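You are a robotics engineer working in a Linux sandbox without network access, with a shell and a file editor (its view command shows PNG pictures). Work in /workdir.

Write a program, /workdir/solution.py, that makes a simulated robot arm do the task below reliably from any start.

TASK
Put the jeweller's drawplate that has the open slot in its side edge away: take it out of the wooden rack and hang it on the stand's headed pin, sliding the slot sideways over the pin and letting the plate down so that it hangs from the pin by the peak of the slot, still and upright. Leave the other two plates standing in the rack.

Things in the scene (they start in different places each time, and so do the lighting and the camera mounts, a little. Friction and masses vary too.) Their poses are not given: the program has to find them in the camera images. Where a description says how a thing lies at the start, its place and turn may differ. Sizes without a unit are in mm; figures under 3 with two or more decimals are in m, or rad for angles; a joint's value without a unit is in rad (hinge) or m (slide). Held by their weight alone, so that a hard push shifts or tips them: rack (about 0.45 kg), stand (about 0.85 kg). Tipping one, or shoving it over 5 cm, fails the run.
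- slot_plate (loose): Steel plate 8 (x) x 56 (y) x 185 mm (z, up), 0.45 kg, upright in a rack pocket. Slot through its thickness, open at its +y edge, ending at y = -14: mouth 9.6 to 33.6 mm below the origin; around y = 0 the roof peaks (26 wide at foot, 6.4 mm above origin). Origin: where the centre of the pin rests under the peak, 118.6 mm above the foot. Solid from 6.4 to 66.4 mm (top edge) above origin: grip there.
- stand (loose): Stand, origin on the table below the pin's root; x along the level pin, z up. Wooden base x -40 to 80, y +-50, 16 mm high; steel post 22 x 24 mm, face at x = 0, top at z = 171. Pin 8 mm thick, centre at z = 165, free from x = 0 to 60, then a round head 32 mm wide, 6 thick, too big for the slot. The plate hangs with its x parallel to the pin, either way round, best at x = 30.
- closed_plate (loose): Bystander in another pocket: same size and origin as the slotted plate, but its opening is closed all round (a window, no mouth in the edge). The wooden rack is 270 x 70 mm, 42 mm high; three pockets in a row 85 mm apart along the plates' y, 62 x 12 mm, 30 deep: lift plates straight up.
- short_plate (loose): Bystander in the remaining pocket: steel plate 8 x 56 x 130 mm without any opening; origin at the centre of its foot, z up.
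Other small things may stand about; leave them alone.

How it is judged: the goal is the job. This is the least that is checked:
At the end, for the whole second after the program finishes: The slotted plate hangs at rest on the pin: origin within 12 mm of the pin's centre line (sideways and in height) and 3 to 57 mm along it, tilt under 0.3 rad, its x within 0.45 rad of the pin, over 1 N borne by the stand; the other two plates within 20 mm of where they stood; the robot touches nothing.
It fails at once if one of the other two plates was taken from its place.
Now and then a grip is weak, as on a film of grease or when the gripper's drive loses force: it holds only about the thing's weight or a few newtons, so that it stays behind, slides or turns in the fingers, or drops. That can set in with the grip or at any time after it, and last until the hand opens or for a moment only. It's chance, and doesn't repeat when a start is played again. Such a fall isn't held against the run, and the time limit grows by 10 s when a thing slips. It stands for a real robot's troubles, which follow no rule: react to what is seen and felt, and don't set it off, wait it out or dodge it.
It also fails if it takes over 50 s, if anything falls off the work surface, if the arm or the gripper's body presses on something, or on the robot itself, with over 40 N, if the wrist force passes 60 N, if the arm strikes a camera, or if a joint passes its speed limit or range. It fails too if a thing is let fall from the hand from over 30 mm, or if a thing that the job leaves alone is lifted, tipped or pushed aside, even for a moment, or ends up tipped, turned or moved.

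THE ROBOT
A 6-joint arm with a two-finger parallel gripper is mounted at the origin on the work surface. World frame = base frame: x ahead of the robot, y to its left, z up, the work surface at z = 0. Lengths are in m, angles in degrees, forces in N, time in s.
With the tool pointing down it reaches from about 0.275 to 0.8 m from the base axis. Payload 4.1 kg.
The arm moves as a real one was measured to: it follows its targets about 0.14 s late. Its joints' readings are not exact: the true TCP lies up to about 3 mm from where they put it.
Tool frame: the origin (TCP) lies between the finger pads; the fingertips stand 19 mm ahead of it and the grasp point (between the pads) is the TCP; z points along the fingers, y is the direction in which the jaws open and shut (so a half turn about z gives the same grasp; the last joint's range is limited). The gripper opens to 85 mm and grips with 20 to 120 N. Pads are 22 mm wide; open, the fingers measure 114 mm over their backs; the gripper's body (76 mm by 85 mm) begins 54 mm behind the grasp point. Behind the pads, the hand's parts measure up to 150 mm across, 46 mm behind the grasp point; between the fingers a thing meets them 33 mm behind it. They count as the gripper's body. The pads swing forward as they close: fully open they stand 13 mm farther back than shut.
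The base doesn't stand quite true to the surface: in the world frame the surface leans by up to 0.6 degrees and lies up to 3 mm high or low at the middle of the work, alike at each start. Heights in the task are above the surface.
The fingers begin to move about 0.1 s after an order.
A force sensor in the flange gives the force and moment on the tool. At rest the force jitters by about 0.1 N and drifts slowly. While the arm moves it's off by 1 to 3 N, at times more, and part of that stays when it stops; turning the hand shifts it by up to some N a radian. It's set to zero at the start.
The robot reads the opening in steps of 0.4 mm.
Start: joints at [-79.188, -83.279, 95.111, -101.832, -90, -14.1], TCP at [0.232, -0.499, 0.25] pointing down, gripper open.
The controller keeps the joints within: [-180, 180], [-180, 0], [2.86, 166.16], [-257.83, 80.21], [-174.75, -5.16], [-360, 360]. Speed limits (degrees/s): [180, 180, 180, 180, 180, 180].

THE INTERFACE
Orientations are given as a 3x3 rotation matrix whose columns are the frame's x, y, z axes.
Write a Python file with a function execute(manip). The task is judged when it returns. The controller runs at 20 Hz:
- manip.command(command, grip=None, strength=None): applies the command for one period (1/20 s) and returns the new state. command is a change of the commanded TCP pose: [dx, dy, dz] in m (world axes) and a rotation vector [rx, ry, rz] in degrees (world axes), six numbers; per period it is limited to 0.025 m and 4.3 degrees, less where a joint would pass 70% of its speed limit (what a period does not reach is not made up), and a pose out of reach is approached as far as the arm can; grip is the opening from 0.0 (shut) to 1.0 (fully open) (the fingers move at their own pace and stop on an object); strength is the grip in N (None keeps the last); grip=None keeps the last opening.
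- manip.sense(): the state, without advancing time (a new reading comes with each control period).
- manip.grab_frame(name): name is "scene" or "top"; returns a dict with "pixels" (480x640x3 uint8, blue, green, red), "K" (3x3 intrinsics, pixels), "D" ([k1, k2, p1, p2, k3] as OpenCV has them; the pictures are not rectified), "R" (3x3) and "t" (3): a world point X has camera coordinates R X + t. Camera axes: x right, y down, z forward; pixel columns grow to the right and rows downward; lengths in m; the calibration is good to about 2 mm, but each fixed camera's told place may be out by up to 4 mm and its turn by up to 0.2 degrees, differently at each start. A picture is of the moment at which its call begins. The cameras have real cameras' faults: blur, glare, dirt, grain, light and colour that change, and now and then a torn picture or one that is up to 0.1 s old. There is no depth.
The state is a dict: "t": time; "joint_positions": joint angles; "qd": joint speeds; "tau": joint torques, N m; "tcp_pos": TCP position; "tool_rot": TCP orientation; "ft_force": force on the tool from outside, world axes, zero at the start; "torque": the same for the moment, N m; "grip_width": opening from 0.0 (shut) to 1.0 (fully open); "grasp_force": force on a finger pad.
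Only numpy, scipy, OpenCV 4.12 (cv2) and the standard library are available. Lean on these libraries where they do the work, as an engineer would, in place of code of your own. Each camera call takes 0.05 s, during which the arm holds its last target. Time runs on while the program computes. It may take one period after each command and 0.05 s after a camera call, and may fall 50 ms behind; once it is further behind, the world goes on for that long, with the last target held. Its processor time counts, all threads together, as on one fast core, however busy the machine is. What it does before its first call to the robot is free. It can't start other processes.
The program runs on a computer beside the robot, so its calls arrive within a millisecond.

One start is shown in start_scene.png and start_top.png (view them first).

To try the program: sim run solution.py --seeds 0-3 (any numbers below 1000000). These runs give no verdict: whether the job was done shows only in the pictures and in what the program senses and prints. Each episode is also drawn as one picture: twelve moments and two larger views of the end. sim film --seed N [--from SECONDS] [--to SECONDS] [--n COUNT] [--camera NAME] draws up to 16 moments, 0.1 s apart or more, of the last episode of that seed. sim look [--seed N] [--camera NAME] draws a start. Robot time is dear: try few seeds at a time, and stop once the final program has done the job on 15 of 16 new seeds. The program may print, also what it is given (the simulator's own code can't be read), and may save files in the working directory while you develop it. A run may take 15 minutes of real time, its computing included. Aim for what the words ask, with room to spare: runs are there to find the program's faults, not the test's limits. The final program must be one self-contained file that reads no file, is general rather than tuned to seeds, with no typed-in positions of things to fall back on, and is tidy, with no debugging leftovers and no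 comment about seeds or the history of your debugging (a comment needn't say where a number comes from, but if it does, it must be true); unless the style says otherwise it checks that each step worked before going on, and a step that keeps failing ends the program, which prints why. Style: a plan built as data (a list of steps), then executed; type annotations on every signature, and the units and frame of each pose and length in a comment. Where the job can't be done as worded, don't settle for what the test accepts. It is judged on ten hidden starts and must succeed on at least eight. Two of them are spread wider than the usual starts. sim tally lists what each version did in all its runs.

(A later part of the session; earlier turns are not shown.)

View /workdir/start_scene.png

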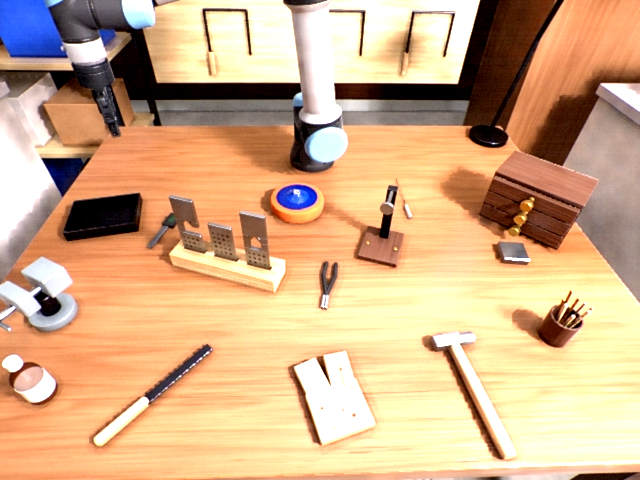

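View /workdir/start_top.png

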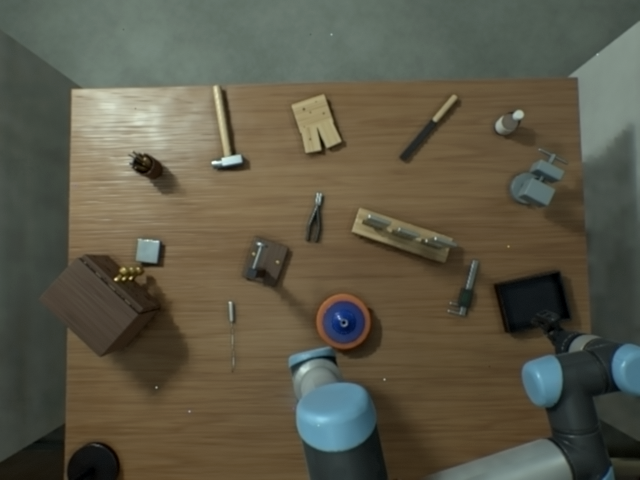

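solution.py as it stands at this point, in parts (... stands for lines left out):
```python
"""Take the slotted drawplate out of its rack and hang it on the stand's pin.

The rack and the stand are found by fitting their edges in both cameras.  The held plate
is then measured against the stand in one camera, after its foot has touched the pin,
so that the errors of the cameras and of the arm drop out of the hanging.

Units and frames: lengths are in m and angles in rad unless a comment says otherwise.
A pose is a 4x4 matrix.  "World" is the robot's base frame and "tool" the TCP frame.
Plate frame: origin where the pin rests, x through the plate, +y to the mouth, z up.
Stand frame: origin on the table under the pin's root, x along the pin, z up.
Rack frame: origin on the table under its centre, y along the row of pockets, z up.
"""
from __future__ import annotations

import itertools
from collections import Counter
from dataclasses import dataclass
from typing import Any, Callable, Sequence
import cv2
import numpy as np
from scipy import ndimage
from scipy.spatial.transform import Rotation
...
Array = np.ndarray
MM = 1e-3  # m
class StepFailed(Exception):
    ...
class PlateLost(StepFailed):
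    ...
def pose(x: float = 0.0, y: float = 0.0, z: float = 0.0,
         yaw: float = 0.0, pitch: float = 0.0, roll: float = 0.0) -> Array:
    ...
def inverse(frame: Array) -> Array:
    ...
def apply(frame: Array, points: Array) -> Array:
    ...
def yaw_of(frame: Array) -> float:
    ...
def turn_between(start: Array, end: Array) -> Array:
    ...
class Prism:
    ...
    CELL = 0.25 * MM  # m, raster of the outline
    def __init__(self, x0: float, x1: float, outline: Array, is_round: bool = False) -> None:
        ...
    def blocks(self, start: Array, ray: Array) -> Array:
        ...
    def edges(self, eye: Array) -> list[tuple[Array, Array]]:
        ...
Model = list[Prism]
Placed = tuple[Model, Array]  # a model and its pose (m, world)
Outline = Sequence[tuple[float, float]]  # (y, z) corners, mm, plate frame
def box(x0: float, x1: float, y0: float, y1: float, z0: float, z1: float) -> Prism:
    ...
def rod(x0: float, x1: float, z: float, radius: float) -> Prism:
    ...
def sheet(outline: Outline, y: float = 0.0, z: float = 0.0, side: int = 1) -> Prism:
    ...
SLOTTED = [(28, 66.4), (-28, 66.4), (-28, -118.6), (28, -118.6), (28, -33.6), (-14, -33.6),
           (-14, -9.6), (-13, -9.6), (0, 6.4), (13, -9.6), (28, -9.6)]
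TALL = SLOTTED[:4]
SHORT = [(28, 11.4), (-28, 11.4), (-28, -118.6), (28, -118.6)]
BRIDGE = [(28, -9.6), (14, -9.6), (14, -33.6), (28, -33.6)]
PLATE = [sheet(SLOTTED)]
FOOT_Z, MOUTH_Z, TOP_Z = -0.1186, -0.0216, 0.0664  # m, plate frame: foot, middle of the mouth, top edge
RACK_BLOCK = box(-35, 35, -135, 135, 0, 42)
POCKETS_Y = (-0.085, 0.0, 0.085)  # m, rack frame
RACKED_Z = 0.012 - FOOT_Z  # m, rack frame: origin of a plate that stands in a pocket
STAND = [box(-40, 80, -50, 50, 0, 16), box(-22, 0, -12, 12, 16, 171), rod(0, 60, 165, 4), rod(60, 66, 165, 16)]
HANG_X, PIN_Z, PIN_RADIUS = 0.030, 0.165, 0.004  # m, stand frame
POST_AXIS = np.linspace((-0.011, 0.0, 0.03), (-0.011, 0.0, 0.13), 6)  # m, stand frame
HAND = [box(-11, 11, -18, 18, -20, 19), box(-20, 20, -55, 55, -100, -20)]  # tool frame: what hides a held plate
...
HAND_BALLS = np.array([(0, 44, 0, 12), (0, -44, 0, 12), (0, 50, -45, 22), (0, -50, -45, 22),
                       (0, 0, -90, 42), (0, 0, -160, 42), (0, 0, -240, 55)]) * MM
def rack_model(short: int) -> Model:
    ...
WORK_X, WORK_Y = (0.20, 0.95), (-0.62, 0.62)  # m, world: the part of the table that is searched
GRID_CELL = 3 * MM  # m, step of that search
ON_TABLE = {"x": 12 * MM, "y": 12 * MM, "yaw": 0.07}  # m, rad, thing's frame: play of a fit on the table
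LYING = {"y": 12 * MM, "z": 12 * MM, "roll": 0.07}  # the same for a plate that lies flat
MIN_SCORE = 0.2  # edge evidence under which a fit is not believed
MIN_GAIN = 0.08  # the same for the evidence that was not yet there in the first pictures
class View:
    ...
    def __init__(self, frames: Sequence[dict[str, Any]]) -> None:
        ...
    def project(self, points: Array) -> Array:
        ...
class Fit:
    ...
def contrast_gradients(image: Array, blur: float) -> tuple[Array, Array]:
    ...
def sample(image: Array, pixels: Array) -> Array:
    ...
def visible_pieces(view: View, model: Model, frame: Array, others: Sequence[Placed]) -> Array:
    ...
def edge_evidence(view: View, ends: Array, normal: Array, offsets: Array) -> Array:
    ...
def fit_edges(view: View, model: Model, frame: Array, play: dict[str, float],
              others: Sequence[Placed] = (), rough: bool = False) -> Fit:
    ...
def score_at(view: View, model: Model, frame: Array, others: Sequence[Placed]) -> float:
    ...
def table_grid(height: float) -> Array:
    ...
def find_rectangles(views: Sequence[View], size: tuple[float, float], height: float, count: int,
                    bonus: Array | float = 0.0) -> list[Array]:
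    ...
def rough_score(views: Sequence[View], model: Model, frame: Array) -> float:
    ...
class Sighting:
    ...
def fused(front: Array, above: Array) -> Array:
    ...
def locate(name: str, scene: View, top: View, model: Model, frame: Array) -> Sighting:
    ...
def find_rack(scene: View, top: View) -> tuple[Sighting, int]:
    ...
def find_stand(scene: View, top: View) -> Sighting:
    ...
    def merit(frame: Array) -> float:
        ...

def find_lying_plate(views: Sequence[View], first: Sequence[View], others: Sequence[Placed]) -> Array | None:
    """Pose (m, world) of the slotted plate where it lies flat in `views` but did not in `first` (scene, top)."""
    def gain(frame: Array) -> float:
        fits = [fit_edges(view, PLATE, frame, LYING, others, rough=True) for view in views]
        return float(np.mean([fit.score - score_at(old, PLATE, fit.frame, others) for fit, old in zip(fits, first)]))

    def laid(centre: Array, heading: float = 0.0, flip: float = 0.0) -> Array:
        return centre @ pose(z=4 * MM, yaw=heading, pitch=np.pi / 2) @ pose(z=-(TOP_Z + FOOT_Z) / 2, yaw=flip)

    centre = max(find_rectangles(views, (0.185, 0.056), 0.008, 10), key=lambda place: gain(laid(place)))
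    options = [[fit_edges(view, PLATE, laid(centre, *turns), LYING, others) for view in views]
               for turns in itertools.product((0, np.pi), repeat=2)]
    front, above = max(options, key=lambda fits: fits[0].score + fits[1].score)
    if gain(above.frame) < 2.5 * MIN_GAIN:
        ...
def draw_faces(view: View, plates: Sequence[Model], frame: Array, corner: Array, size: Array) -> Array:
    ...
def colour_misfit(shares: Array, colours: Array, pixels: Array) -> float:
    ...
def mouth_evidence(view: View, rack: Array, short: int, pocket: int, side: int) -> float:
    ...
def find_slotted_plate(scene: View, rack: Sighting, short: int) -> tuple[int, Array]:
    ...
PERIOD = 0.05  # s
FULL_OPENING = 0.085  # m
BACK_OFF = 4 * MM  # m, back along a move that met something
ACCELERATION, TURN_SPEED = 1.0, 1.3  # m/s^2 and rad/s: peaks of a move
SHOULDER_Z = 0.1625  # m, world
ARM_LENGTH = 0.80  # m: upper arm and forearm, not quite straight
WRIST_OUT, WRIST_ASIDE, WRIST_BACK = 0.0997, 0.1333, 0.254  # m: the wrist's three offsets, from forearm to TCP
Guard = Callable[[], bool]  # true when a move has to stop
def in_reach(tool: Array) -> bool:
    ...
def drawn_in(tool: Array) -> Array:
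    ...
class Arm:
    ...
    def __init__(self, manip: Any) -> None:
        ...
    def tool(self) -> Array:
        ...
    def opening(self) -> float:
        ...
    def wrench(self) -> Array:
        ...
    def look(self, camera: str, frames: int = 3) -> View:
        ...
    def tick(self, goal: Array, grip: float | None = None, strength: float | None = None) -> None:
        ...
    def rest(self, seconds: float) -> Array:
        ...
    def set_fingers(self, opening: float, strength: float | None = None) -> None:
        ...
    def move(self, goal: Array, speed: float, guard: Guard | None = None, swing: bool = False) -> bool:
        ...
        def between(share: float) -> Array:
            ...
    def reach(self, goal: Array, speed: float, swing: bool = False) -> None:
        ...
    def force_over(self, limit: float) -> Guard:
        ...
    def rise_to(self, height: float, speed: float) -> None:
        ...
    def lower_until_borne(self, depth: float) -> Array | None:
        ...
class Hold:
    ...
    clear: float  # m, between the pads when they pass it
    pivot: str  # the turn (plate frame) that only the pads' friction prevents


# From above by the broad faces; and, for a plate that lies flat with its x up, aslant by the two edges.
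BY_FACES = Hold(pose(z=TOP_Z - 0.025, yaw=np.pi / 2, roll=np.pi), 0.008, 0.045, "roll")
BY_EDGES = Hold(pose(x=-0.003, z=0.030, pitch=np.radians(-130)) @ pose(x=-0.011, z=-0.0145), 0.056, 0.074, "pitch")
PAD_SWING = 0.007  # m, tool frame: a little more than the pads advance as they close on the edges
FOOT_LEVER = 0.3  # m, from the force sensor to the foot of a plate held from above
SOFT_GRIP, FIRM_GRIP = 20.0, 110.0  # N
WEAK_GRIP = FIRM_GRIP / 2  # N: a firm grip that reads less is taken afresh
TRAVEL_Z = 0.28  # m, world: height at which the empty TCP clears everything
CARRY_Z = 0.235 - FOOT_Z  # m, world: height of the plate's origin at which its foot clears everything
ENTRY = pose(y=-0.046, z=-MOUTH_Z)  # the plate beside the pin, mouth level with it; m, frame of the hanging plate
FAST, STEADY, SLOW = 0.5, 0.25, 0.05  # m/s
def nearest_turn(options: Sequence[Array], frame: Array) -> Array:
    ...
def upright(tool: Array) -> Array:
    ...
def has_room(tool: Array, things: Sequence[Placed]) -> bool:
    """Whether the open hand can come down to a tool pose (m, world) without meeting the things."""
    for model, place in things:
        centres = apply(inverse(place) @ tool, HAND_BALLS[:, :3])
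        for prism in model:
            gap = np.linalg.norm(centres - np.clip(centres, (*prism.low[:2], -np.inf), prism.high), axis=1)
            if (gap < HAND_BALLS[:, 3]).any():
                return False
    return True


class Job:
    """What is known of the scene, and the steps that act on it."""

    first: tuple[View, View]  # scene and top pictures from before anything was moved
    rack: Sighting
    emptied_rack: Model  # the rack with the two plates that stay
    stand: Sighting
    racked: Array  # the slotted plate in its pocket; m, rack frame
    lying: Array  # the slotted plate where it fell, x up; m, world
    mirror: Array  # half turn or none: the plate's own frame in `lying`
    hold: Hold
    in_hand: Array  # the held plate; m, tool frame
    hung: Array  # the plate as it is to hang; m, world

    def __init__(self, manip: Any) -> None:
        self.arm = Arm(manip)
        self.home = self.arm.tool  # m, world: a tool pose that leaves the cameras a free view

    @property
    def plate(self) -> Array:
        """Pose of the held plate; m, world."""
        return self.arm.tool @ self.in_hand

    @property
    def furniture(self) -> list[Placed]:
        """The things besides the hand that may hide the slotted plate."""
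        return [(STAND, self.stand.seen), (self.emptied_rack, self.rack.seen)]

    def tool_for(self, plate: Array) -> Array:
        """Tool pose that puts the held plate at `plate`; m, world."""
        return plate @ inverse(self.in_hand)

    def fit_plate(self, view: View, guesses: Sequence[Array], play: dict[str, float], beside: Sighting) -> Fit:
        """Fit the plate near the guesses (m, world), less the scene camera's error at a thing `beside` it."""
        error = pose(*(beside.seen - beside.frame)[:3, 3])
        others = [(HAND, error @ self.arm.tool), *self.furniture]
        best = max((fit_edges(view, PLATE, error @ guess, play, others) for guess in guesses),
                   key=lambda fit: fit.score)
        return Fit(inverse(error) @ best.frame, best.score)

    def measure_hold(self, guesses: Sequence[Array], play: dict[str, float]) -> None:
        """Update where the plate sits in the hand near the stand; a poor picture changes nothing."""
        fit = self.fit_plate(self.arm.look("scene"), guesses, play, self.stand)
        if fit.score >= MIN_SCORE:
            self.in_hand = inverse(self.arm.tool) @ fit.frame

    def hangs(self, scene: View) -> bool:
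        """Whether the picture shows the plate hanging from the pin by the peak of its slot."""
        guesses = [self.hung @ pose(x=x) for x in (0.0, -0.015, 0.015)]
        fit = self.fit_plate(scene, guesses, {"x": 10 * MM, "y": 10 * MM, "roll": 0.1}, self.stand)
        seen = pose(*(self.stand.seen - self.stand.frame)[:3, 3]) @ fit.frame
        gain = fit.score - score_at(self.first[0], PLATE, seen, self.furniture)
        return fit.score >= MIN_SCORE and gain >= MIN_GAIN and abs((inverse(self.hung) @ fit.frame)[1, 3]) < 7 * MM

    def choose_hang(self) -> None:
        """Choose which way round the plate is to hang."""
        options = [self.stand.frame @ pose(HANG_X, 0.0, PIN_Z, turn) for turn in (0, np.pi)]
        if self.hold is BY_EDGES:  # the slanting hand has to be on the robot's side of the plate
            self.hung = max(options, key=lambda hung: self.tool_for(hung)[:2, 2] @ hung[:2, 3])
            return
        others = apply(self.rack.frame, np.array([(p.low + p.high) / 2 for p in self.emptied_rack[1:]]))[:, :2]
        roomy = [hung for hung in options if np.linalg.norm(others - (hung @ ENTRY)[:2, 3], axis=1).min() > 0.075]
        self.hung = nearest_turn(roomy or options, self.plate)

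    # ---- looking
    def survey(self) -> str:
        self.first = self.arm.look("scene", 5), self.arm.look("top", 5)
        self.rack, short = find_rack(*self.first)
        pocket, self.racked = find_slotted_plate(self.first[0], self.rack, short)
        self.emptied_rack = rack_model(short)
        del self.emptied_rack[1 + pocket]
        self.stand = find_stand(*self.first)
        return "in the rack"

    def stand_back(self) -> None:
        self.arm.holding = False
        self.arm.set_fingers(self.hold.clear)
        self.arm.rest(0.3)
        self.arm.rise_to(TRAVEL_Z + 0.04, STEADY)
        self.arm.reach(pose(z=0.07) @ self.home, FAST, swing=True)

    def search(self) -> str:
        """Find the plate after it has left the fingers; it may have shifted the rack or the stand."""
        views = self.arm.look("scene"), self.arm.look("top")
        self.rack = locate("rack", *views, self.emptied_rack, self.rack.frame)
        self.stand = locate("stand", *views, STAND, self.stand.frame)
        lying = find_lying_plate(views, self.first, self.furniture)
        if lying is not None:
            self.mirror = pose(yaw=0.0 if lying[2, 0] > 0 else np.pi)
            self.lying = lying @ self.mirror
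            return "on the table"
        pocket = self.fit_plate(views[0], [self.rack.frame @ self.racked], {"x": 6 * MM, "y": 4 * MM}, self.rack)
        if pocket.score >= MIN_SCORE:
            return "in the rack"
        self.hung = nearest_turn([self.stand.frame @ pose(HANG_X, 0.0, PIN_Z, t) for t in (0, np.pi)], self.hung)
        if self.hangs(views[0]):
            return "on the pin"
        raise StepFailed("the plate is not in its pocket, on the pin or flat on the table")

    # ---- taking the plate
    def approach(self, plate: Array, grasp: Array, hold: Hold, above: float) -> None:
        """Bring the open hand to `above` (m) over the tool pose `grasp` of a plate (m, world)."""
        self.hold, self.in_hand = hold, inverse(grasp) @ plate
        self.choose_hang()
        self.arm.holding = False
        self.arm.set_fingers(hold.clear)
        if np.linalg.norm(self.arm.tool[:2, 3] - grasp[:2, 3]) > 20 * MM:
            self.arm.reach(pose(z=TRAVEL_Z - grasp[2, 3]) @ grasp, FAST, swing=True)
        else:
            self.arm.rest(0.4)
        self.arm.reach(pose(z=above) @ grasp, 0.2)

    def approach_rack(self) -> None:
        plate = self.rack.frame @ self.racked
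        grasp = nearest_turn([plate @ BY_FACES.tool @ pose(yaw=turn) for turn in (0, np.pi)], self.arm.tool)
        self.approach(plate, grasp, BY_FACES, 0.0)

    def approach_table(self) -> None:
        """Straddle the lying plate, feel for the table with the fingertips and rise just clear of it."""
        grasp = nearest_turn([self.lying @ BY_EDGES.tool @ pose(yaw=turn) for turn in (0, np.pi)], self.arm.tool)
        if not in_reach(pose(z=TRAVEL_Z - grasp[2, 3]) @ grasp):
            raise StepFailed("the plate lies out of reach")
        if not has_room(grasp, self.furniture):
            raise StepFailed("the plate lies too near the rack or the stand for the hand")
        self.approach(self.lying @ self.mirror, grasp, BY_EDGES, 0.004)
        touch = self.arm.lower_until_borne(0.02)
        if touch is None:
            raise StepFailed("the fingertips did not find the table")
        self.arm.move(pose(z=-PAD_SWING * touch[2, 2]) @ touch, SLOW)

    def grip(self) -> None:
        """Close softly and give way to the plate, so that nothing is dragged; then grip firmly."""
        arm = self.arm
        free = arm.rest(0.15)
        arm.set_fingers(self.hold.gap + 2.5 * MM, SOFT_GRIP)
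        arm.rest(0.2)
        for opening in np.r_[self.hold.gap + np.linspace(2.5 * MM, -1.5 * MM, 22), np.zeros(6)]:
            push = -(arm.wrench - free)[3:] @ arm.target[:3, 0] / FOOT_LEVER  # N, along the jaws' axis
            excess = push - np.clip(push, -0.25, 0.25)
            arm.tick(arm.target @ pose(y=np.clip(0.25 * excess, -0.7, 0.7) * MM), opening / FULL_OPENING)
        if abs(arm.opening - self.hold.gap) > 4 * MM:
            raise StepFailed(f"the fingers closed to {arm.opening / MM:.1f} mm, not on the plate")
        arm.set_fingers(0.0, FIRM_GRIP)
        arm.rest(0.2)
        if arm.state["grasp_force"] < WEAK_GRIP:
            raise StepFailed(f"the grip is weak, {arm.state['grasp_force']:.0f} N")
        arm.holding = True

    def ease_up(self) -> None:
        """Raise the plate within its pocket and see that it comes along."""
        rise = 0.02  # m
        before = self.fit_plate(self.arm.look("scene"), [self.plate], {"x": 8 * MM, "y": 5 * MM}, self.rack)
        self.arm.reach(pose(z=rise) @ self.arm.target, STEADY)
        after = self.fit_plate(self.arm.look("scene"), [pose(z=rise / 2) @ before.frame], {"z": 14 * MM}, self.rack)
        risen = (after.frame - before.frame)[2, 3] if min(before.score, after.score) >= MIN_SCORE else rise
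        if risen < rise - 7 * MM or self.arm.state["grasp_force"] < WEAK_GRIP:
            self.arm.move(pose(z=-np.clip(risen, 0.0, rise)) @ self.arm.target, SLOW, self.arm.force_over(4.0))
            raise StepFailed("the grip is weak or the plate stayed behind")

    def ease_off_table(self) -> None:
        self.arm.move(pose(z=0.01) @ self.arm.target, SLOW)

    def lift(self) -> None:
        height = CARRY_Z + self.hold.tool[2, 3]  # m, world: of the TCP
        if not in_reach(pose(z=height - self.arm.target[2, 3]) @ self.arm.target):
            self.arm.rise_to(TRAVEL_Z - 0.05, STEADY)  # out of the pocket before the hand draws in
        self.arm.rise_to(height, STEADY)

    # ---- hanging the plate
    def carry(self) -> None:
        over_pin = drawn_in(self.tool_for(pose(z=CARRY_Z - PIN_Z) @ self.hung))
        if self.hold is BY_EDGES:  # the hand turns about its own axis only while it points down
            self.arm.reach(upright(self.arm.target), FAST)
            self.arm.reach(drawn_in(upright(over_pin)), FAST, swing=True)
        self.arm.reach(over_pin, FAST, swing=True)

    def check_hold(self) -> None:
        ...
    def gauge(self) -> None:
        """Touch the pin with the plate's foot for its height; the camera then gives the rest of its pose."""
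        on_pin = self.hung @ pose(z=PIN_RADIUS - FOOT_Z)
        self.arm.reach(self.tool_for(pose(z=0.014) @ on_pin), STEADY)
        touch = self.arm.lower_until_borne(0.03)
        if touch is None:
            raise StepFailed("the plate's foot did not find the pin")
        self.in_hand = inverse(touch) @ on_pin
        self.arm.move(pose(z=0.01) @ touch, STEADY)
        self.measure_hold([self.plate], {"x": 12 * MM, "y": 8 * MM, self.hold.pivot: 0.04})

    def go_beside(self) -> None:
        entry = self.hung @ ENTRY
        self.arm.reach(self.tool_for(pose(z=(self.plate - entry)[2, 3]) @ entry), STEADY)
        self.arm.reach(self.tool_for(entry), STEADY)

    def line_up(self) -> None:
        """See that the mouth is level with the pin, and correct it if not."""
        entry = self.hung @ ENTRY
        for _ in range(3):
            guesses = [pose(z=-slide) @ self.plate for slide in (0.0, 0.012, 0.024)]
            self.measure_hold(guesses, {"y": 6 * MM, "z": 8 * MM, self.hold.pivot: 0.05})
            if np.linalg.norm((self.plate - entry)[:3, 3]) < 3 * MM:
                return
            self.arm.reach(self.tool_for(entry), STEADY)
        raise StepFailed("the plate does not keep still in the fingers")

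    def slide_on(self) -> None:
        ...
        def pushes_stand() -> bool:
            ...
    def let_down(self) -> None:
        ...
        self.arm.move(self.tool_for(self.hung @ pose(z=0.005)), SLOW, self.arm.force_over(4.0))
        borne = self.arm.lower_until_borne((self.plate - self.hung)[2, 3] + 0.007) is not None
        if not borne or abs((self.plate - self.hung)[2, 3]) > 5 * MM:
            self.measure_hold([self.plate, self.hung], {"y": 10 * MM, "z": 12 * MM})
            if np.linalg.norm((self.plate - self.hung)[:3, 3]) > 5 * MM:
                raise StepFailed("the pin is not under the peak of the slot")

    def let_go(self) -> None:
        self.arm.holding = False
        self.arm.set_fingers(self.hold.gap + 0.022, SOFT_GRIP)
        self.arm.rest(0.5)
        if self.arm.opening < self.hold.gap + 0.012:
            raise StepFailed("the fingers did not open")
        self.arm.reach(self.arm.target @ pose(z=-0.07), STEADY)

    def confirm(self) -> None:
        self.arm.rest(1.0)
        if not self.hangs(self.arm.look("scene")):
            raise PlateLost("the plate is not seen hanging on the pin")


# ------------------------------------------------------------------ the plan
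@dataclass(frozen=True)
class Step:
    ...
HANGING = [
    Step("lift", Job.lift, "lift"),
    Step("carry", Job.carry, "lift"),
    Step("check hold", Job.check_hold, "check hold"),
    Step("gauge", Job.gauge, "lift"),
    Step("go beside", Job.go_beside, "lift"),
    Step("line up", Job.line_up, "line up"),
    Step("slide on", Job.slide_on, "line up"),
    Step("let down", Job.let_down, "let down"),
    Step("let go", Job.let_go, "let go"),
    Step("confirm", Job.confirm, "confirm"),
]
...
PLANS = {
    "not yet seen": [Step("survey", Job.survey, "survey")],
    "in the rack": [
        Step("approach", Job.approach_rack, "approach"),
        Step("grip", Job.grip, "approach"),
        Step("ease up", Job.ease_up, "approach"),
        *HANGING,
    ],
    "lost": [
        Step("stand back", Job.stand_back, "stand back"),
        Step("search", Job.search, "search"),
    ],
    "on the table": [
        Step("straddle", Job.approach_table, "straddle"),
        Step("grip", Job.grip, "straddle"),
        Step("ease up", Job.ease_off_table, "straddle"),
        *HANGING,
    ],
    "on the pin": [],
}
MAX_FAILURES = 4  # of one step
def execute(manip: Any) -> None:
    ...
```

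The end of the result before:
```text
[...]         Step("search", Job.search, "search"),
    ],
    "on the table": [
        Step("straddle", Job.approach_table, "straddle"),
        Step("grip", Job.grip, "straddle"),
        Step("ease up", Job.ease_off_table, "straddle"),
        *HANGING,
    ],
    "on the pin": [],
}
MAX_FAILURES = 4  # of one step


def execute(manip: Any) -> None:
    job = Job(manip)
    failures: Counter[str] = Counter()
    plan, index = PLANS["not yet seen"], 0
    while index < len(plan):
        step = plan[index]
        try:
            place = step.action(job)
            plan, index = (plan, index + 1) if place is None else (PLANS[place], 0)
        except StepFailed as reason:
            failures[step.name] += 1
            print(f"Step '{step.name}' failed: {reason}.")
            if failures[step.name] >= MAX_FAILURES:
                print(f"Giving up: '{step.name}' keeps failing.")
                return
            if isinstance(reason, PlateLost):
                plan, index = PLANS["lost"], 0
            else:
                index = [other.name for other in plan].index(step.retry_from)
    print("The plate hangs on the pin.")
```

```bash
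cd /workdir; python3 - <<'E'
s=open('solution.py').read()
def rep(a,b):
    global s
    assert s.count(a)==1,a
    s=s.replace(a,b)
rep('''A pose is a 4x4 matrix.''','''A pose is a 4x4 matrix: `pose(...) @ p` moves p along world axes, `p @ pose(...)` along its own.
The play of a fit is in the frame of the thing fitted.''')
rep('''  "World" is the robot's''','''
"World" is the robot's''')
rep("    mirror: Array  # half turn or none: the plate's own frame in `lying`\n","    mirror: Array  # its own frame within `lying`: a half turn about z if it fell with x down\n")
rep('''    def survey(self) -> str:
''','''    def survey(self) -> str:
        """Find the rack, the slotted plate in it and the stand."""
''')
rep('''    def stand_back(self) -> None:
''','''    def stand_back(self) -> None:
        """Take the empty hand up and out of the cameras' way (heights: m, world)."""
''')
rep('''    def approach_rack(self) -> None:
        plate = self.rack.frame @ self.racked
''','''    def approach_rack(self) -> None:
        """Straddle the top of the plate in its pocket."""
        plate = self.rack.frame @ self.racked  # m, world
''')
rep("        rise = 0.02  # m\n","        rise = 0.02  # m, world z\n")
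rep('''    def ease_off_table(self) -> None:
''','''    def ease_off_table(self) -> None:
        """Take up the plate's weight (rise: m, world z); the arm notices if the fingers come away empty."""
''')
rep('''    def lift(self) -> None:
''','''    def lift(self) -> None:
        """Lift the plate straight up until its foot clears everything."""
''')
rep('''    def carry(self) -> None:
        over_pin = drawn_in(self.tool_for(pose(z=CARRY_Z - PIN_Z) @ self.hung))
''','''    def carry(self) -> None:
        """Bring the plate, upright, over the pin."""
        over_pin = drawn_in(self.tool_for(pose(z=CARRY_Z - PIN_Z) @ self.hung))  # the tool; m, world
''')
rep("        on_pin = self.hung @ pose(z=PIN_RADIUS - FOOT_Z)\n","        on_pin = self.hung @ pose(z=PIN_RADIUS - FOOT_Z)  # the plate standing on the pin; m, world\n")
rep('''    def go_beside(self) -> None:
        entry = self.hung @ ENTRY
''','''    def go_beside(self) -> None:
        """Take the plate sideways off the pin and down beside it."""
        entry = self.hung @ ENTRY  # m, world
''')
rep('''correct it if not."""
        entry = self.hung @ ENTRY
''','''correct it if not."""
        entry = self.hung @ ENTRY  # m, world
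''')
rep('''    def let_go(self) -> None:
''','''    def let_go(self) -> None:
        """Open the fingers and draw the hand back (m, tool frame)."""
''')
rep('''    def confirm(self) -> None:
''','''    def confirm(self) -> None:
        """Let the plate come to rest and see that it hangs."""
''')
rep('''    def laid(centre: Array, heading: float = 0.0, flip: float = 0.0) -> Array:
''','''    def laid(centre: Array, heading: float = 0.0, flip: float = 0.0) -> Array:
        """Pose (m, world) of a flat plate with its middle over `centre`, end for end or face for face (rad)."""
''')
rep("PAD_SWING = 0.007  # m, tool frame: a little more than","PAD_SWING = 0.007  # m, tool frame: room for what")
rep("room for what the pads advance as they close on the edges","room for the pads to swing forward as they close on the edges")
rep("def measure_hold","def measure_hold") 
open('solution.py','w').write(s)
E
awk 'length>120' solution.py; sed -n 1,16p solution.py; grep -n "DBG\|TMP\|print(" solution.py; wc -l solution.py
python3 - <<'E'
import ast
for n in ast.walk(ast.parse(open('/workdir/solution.py').read())):
    if isinstance(n,ast.FunctionDef) and (n.returns is None or any(a.annotation is None and a.arg!='self' for a in n.args.args)): print('unannotated',n.name)
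E
sim run solution.py --seeds 100-103 | tee f1;  sim run solution.py --seeds 104-107 | tee f2
```

```text
"""Take the slotted drawplate out of its rack and hang it on the stand's pin.

The rack and the stand are found by fitting their edges in both cameras.  The held plate
is then measured against the stand in one camera, after its foot has touched the pin,
so that the errors of the cameras and of the arm drop out of the hanging.

Units and frames: lengths are in m and angles in rad unless a comment says otherwise.
A pose is a 4x4 matrix: `pose(...) @ p` moves p along world axes, `p @ pose(...)` along its own.
The play of a fit is in the frame of the thing fitted.
"World" is the robot's base frame and "tool" the TCP frame.
Plate frame: origin where the pin rests, x through the plate, +y to the mouth, z up.
Stand frame: origin on the table under the pin's root, x along the pin, z up.
Rack frame: origin on the table under its centre, y along the row of pockets, z up.
"""
from __future__ import annotations

947:            print(f"Step '{step.name}' failed: {reason}.")
949:                print(f"Giving up: '{step.name}' keeps failing.")
955:    print("The plate hangs on the pin.")
955 solution.py
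seed 100: ran (24.78 s, 2.68 s of it while the program computed)
  peaks (forces smoothed over 0.04 s; joint_speed as a share of its limit): {'wrist_N': 6.21, 'joint_speed': 0.45}
  printed:
    The plate hangs on the pin.
seed 101: ran (28.97 s, 4.92 s of it while the program computed)
  peaks (forces smoothed over 0.04 s; joint_speed as a share of its limit): {'wrist_N': 5.87, 'joint_speed': 0.43}
  printed:
    The plate hangs on the pin.
seed 102: ran (26.37 s, 4.28 s of it while the program computed)
  peaks (forces smoothed over 0.04 s; joint_speed as a share of its limit): {'wrist_N': 4.92, 'joint_speed': 0.41}
  printed:
    The plate hangs on the pin.
seed 103: ran (27.13 s, 4.38 s of it while the program computed)
  peaks (forces smoothed over 0.04 s; joint_speed as a share of its limit): {'wrist_N': 5.21, 'joint_speed': 0.37}
  printed:
    The plate hangs on the pin.
seed 100 drawn, picture: /workdir/pics/film_76_100.png
seed 101 drawn, picture: /workdir/pics/film_76_101.png
seed 102 drawn, picture: /workdir/pics/film_76_102.png
seed 103 drawn, picture: /workdir/pics/film_76_103.png
4 run
seed 104: ran (27.0 s, 4.75 s of it while the program computed)
  peaks (forces smoothed over 0.04 s; joint_speed as a share of its limit): {'wrist_N': 5.45, 'joint_speed': 0.54}
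  printed:
    The plate hangs on the pin.
seed 105: ran (26.23 s, 4.28 s of it while the program computed)
  peaks (forces smoothed over 0.04 s; joint_speed as a share of its limit): {'wrist_N': 6.08, 'joint_speed': 0.4}
  printed:
    The plate hangs on the pin.
seed 106: ran (27.84 s, 5.14 s of it while the program computed)
  peaks (forces smoothed over 0.04 s; joint_speed as a share of its limit): {'wrist_N': 6.43, 'joint_speed': 0.38}
  printed:
    The plate hangs on the pin.
seed 107: ran (26.39 s, 4.44 s of it while the program computed)
  peaks (forces smoothed over 0.04 s; joint_speed as a share of its limit): {'wrist_N': 5.42, 'joint_speed': 0.44}
  printed:
    The plate hangs on the pin.
seed 104 drawn, picture: /workdir/pics/film_80_104.png
seed 105 drawn, picture: /workdir/pics/film_80_105.png
seed 106 drawn, picture: /workdir/pics/film_80_106.png
seed 107 drawn, picture: /workdir/pics/film_80_107.png
4 run
```

```bash
cd /workdir; sim run solution.py --seeds 108-111 | tee f3 | grep -v drawn;  sim run solution.py --seeds 112-115 | tee f4 | grep -v drawn; sim tally | tail -2; grep -E "^(def|class) |    def " solution.py | awk '{print $2}' | cut -d'(' -f1 | sort | uniq -d; python3 - <<'E'
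import cv2,re,numpy as np
fs=[m for f in ('f1','f2','f3','f4') for m in re.findall(r'picture: (\S+)',open(f).read())]
T=[]
for f in fs:
    im=cv2.imread(f)[675+90:675+360,600+70:1200-60].copy(); cv2.putText(im,f[-7:-4],(4,20),0,.7,(255,255,255),2); T.append(im)
cv2.imwrite('v.png',np.vstack([np.hstack(T[i:i+4]) for i in range(0,16,4)]))
E
```

View /workdir/v.png

```text
seed 108: ran (25.95 s, 3.85 s of it while the program computed)
  peaks (forces smoothed over 0.04 s; joint_speed as a share of its limit): {'wrist_N': 4.95, 'joint_speed': 0.61}
  printed:
    The plate hangs on the pin.
seed 109: ran (27.98 s, 3.73 s of it while the program computed)
  peaks (forces smoothed over 0.04 s; joint_speed as a share of its limit): {'wrist_N': 6.09, 'joint_speed': 0.44}
  printed:
    The plate hangs on the pin.
seed 110: ran (28.58 s, 4.18 s of it while the program computed)
  peaks (forces smoothed over 0.04 s; joint_speed as a share of its limit): {'wrist_N': 5.2, 'joint_speed': 0.31}
  printed:
    The plate hangs on the pin.
seed 111: ran (25.6 s, 3.7 s of it while the program computed)
  peaks (forces smoothed over 0.04 s; joint_speed as a share of its limit): {'wrist_N': 5.6, 'joint_speed': 0.38}
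  printed:
    The plate hangs on the pin.
4 run
seed 112: ran (26.55 s, 4.75 s of it while the program computed)
  peaks (forces smoothed over 0.04 s; joint_speed as a share of its limit): {'wrist_N': 6.91, 'joint_speed': 0.51}
  printed:
    The plate hangs on the pin.
seed 113: ran (27.0 s, 4.55 s of it while the program computed)
  peaks (forces smoothed over 0.04 s; joint_speed as a share of its limit): {'wrist_N': 5.09, 'joint_speed': 0.48}
  printed:
    The plate hangs on the pin.
seed 114: ran (26.95 s, 4.5 s of it while the program computed)
  peaks (forces smoothed over 0.04 s; joint_speed as a share of its limit): {'wrist_N': 4.88, 'joint_speed': 0.41}
  printed:
    The plate hangs on the pin.
seed 115: ran (27.35 s, 4.65 s of it while the program computed)
  peaks (forces smoothed over 0.04 s; joint_speed as a share of its limit): {'wrist_N': 5.08, 'joint_speed': 0.31}
  printed:
    The plate hangs on the pin.
4 run
version 15, devinj.py: 1 runs, on seeds 26; peak wrist force 5 N, highest fall 10 mm, largest shift of a thing to be left alone 0 mm
version 16, solution.py as it stands: 16 runs, on seeds 100-115; peak wrist force 7 N, highest fall 0 mm, largest shift of a thing to be left alone 1 mm
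__init__
```

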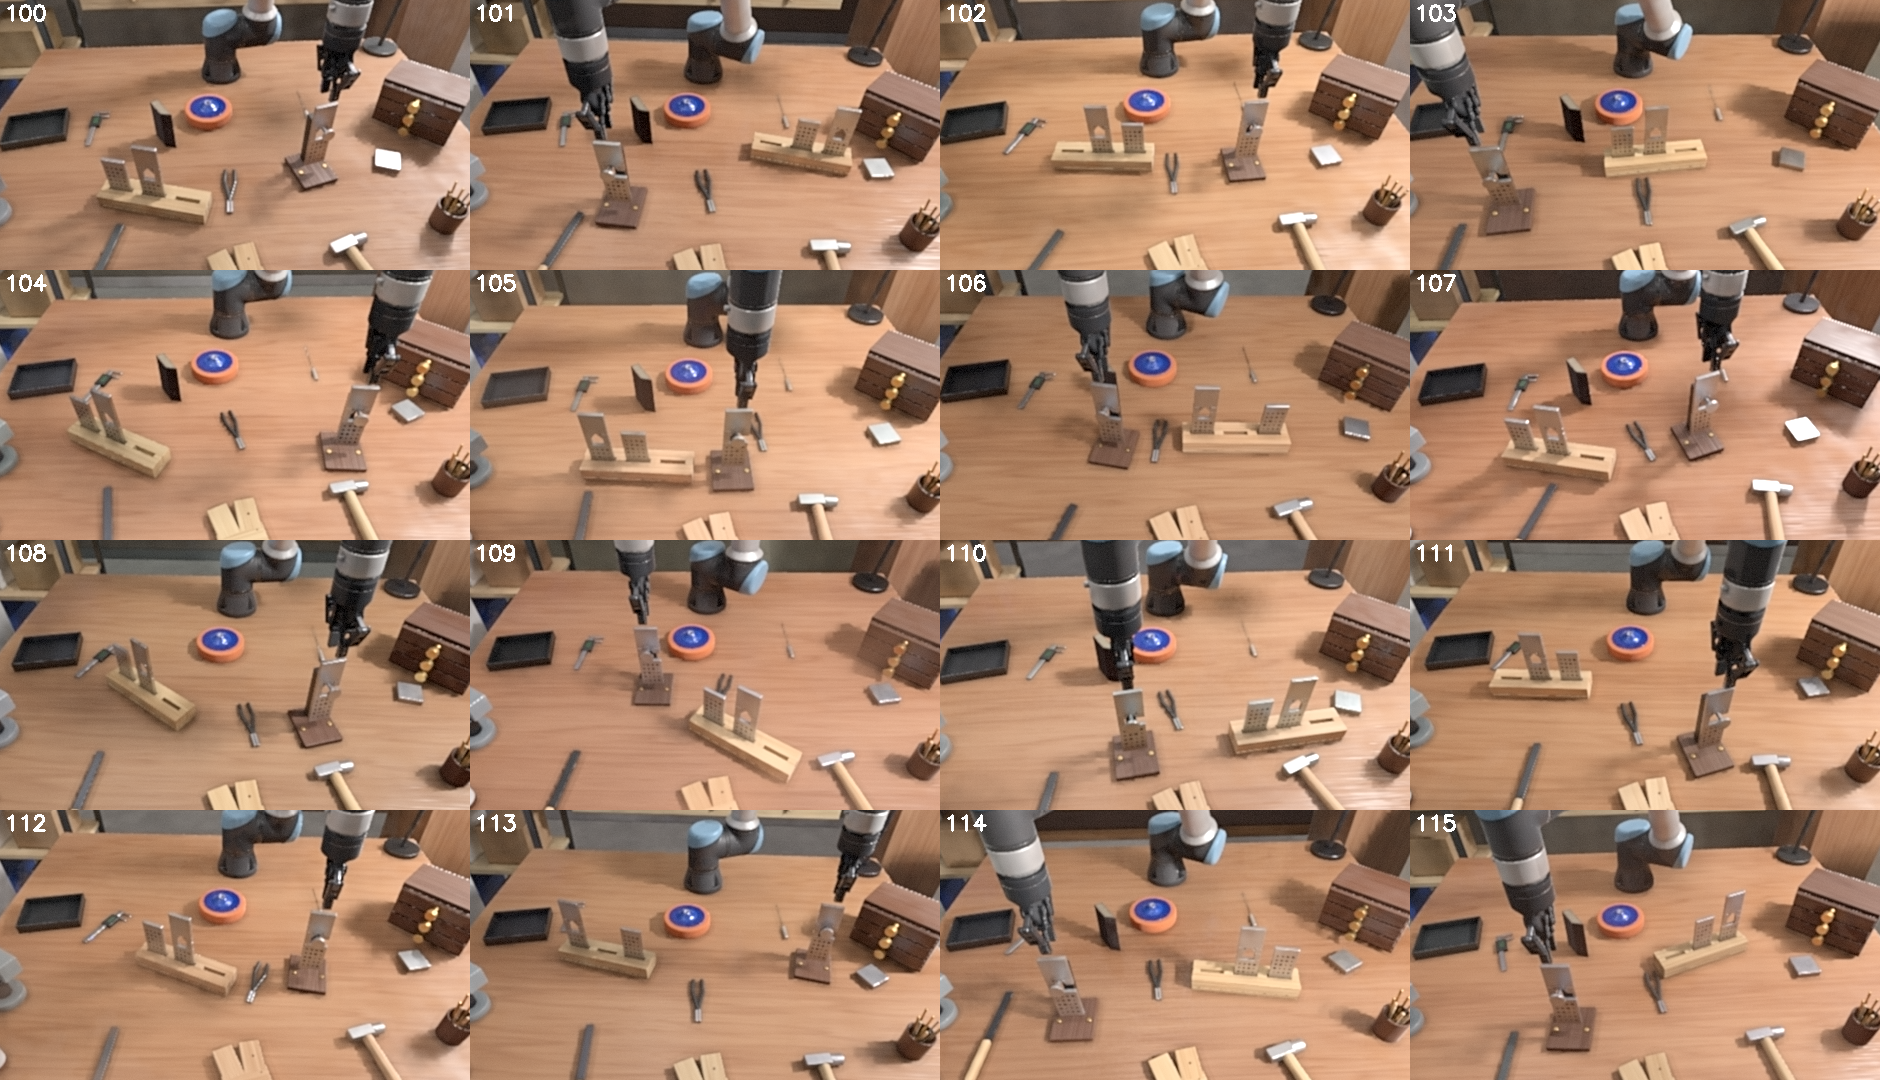

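```bash
cd /workdir; sim film --seed 110 --from 25.4 --to 28.5 --n 16 --camera scene | tee f5; python3 - <<'E'
import cv2,re,numpy as np
f=re.search(r'(/\S+png)',open('f5').read())[1]; im=cv2.imread(f); print(im.shape); cv2.imwrite('v.png',im)
E
```

View /workdir/v.png

```text
picture: /workdir/pics/part_0_110.png
(900, 1200, 3)
```

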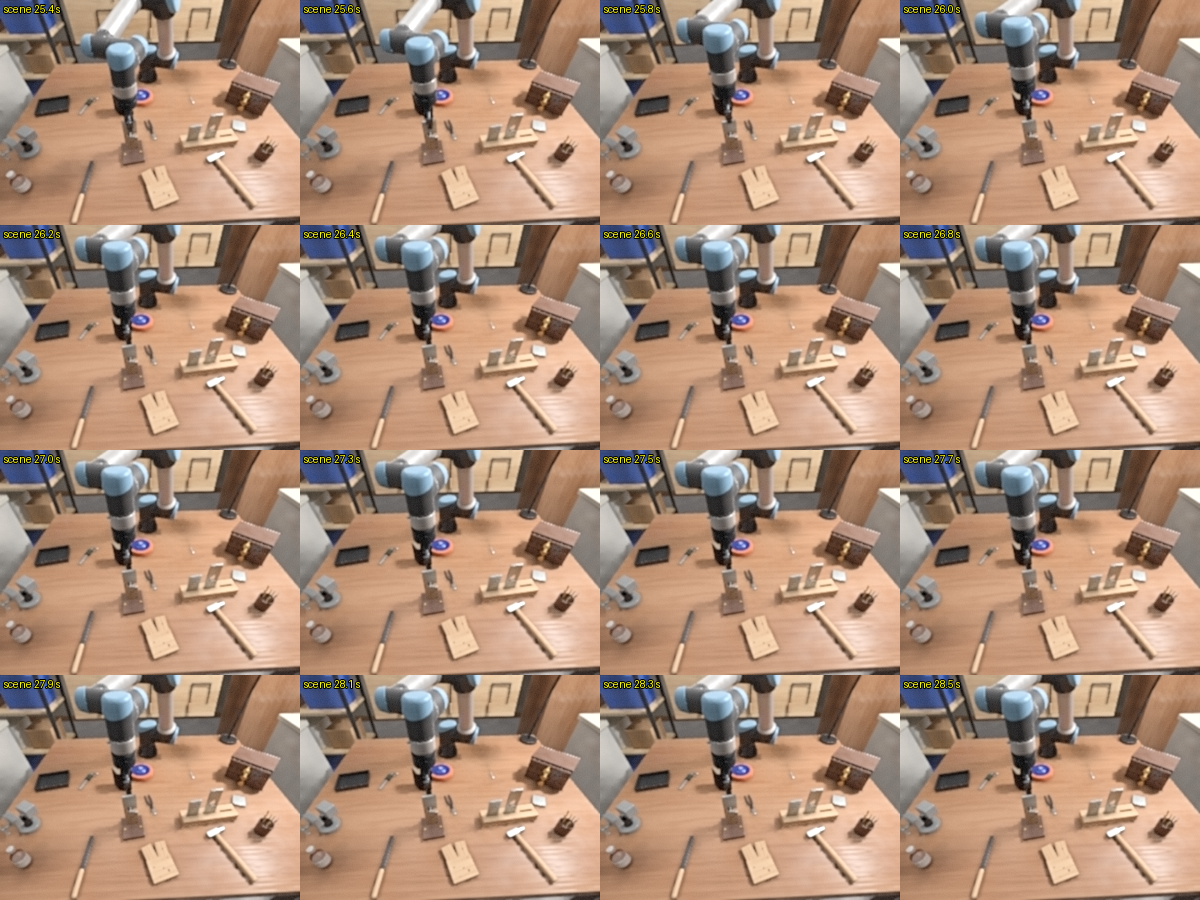

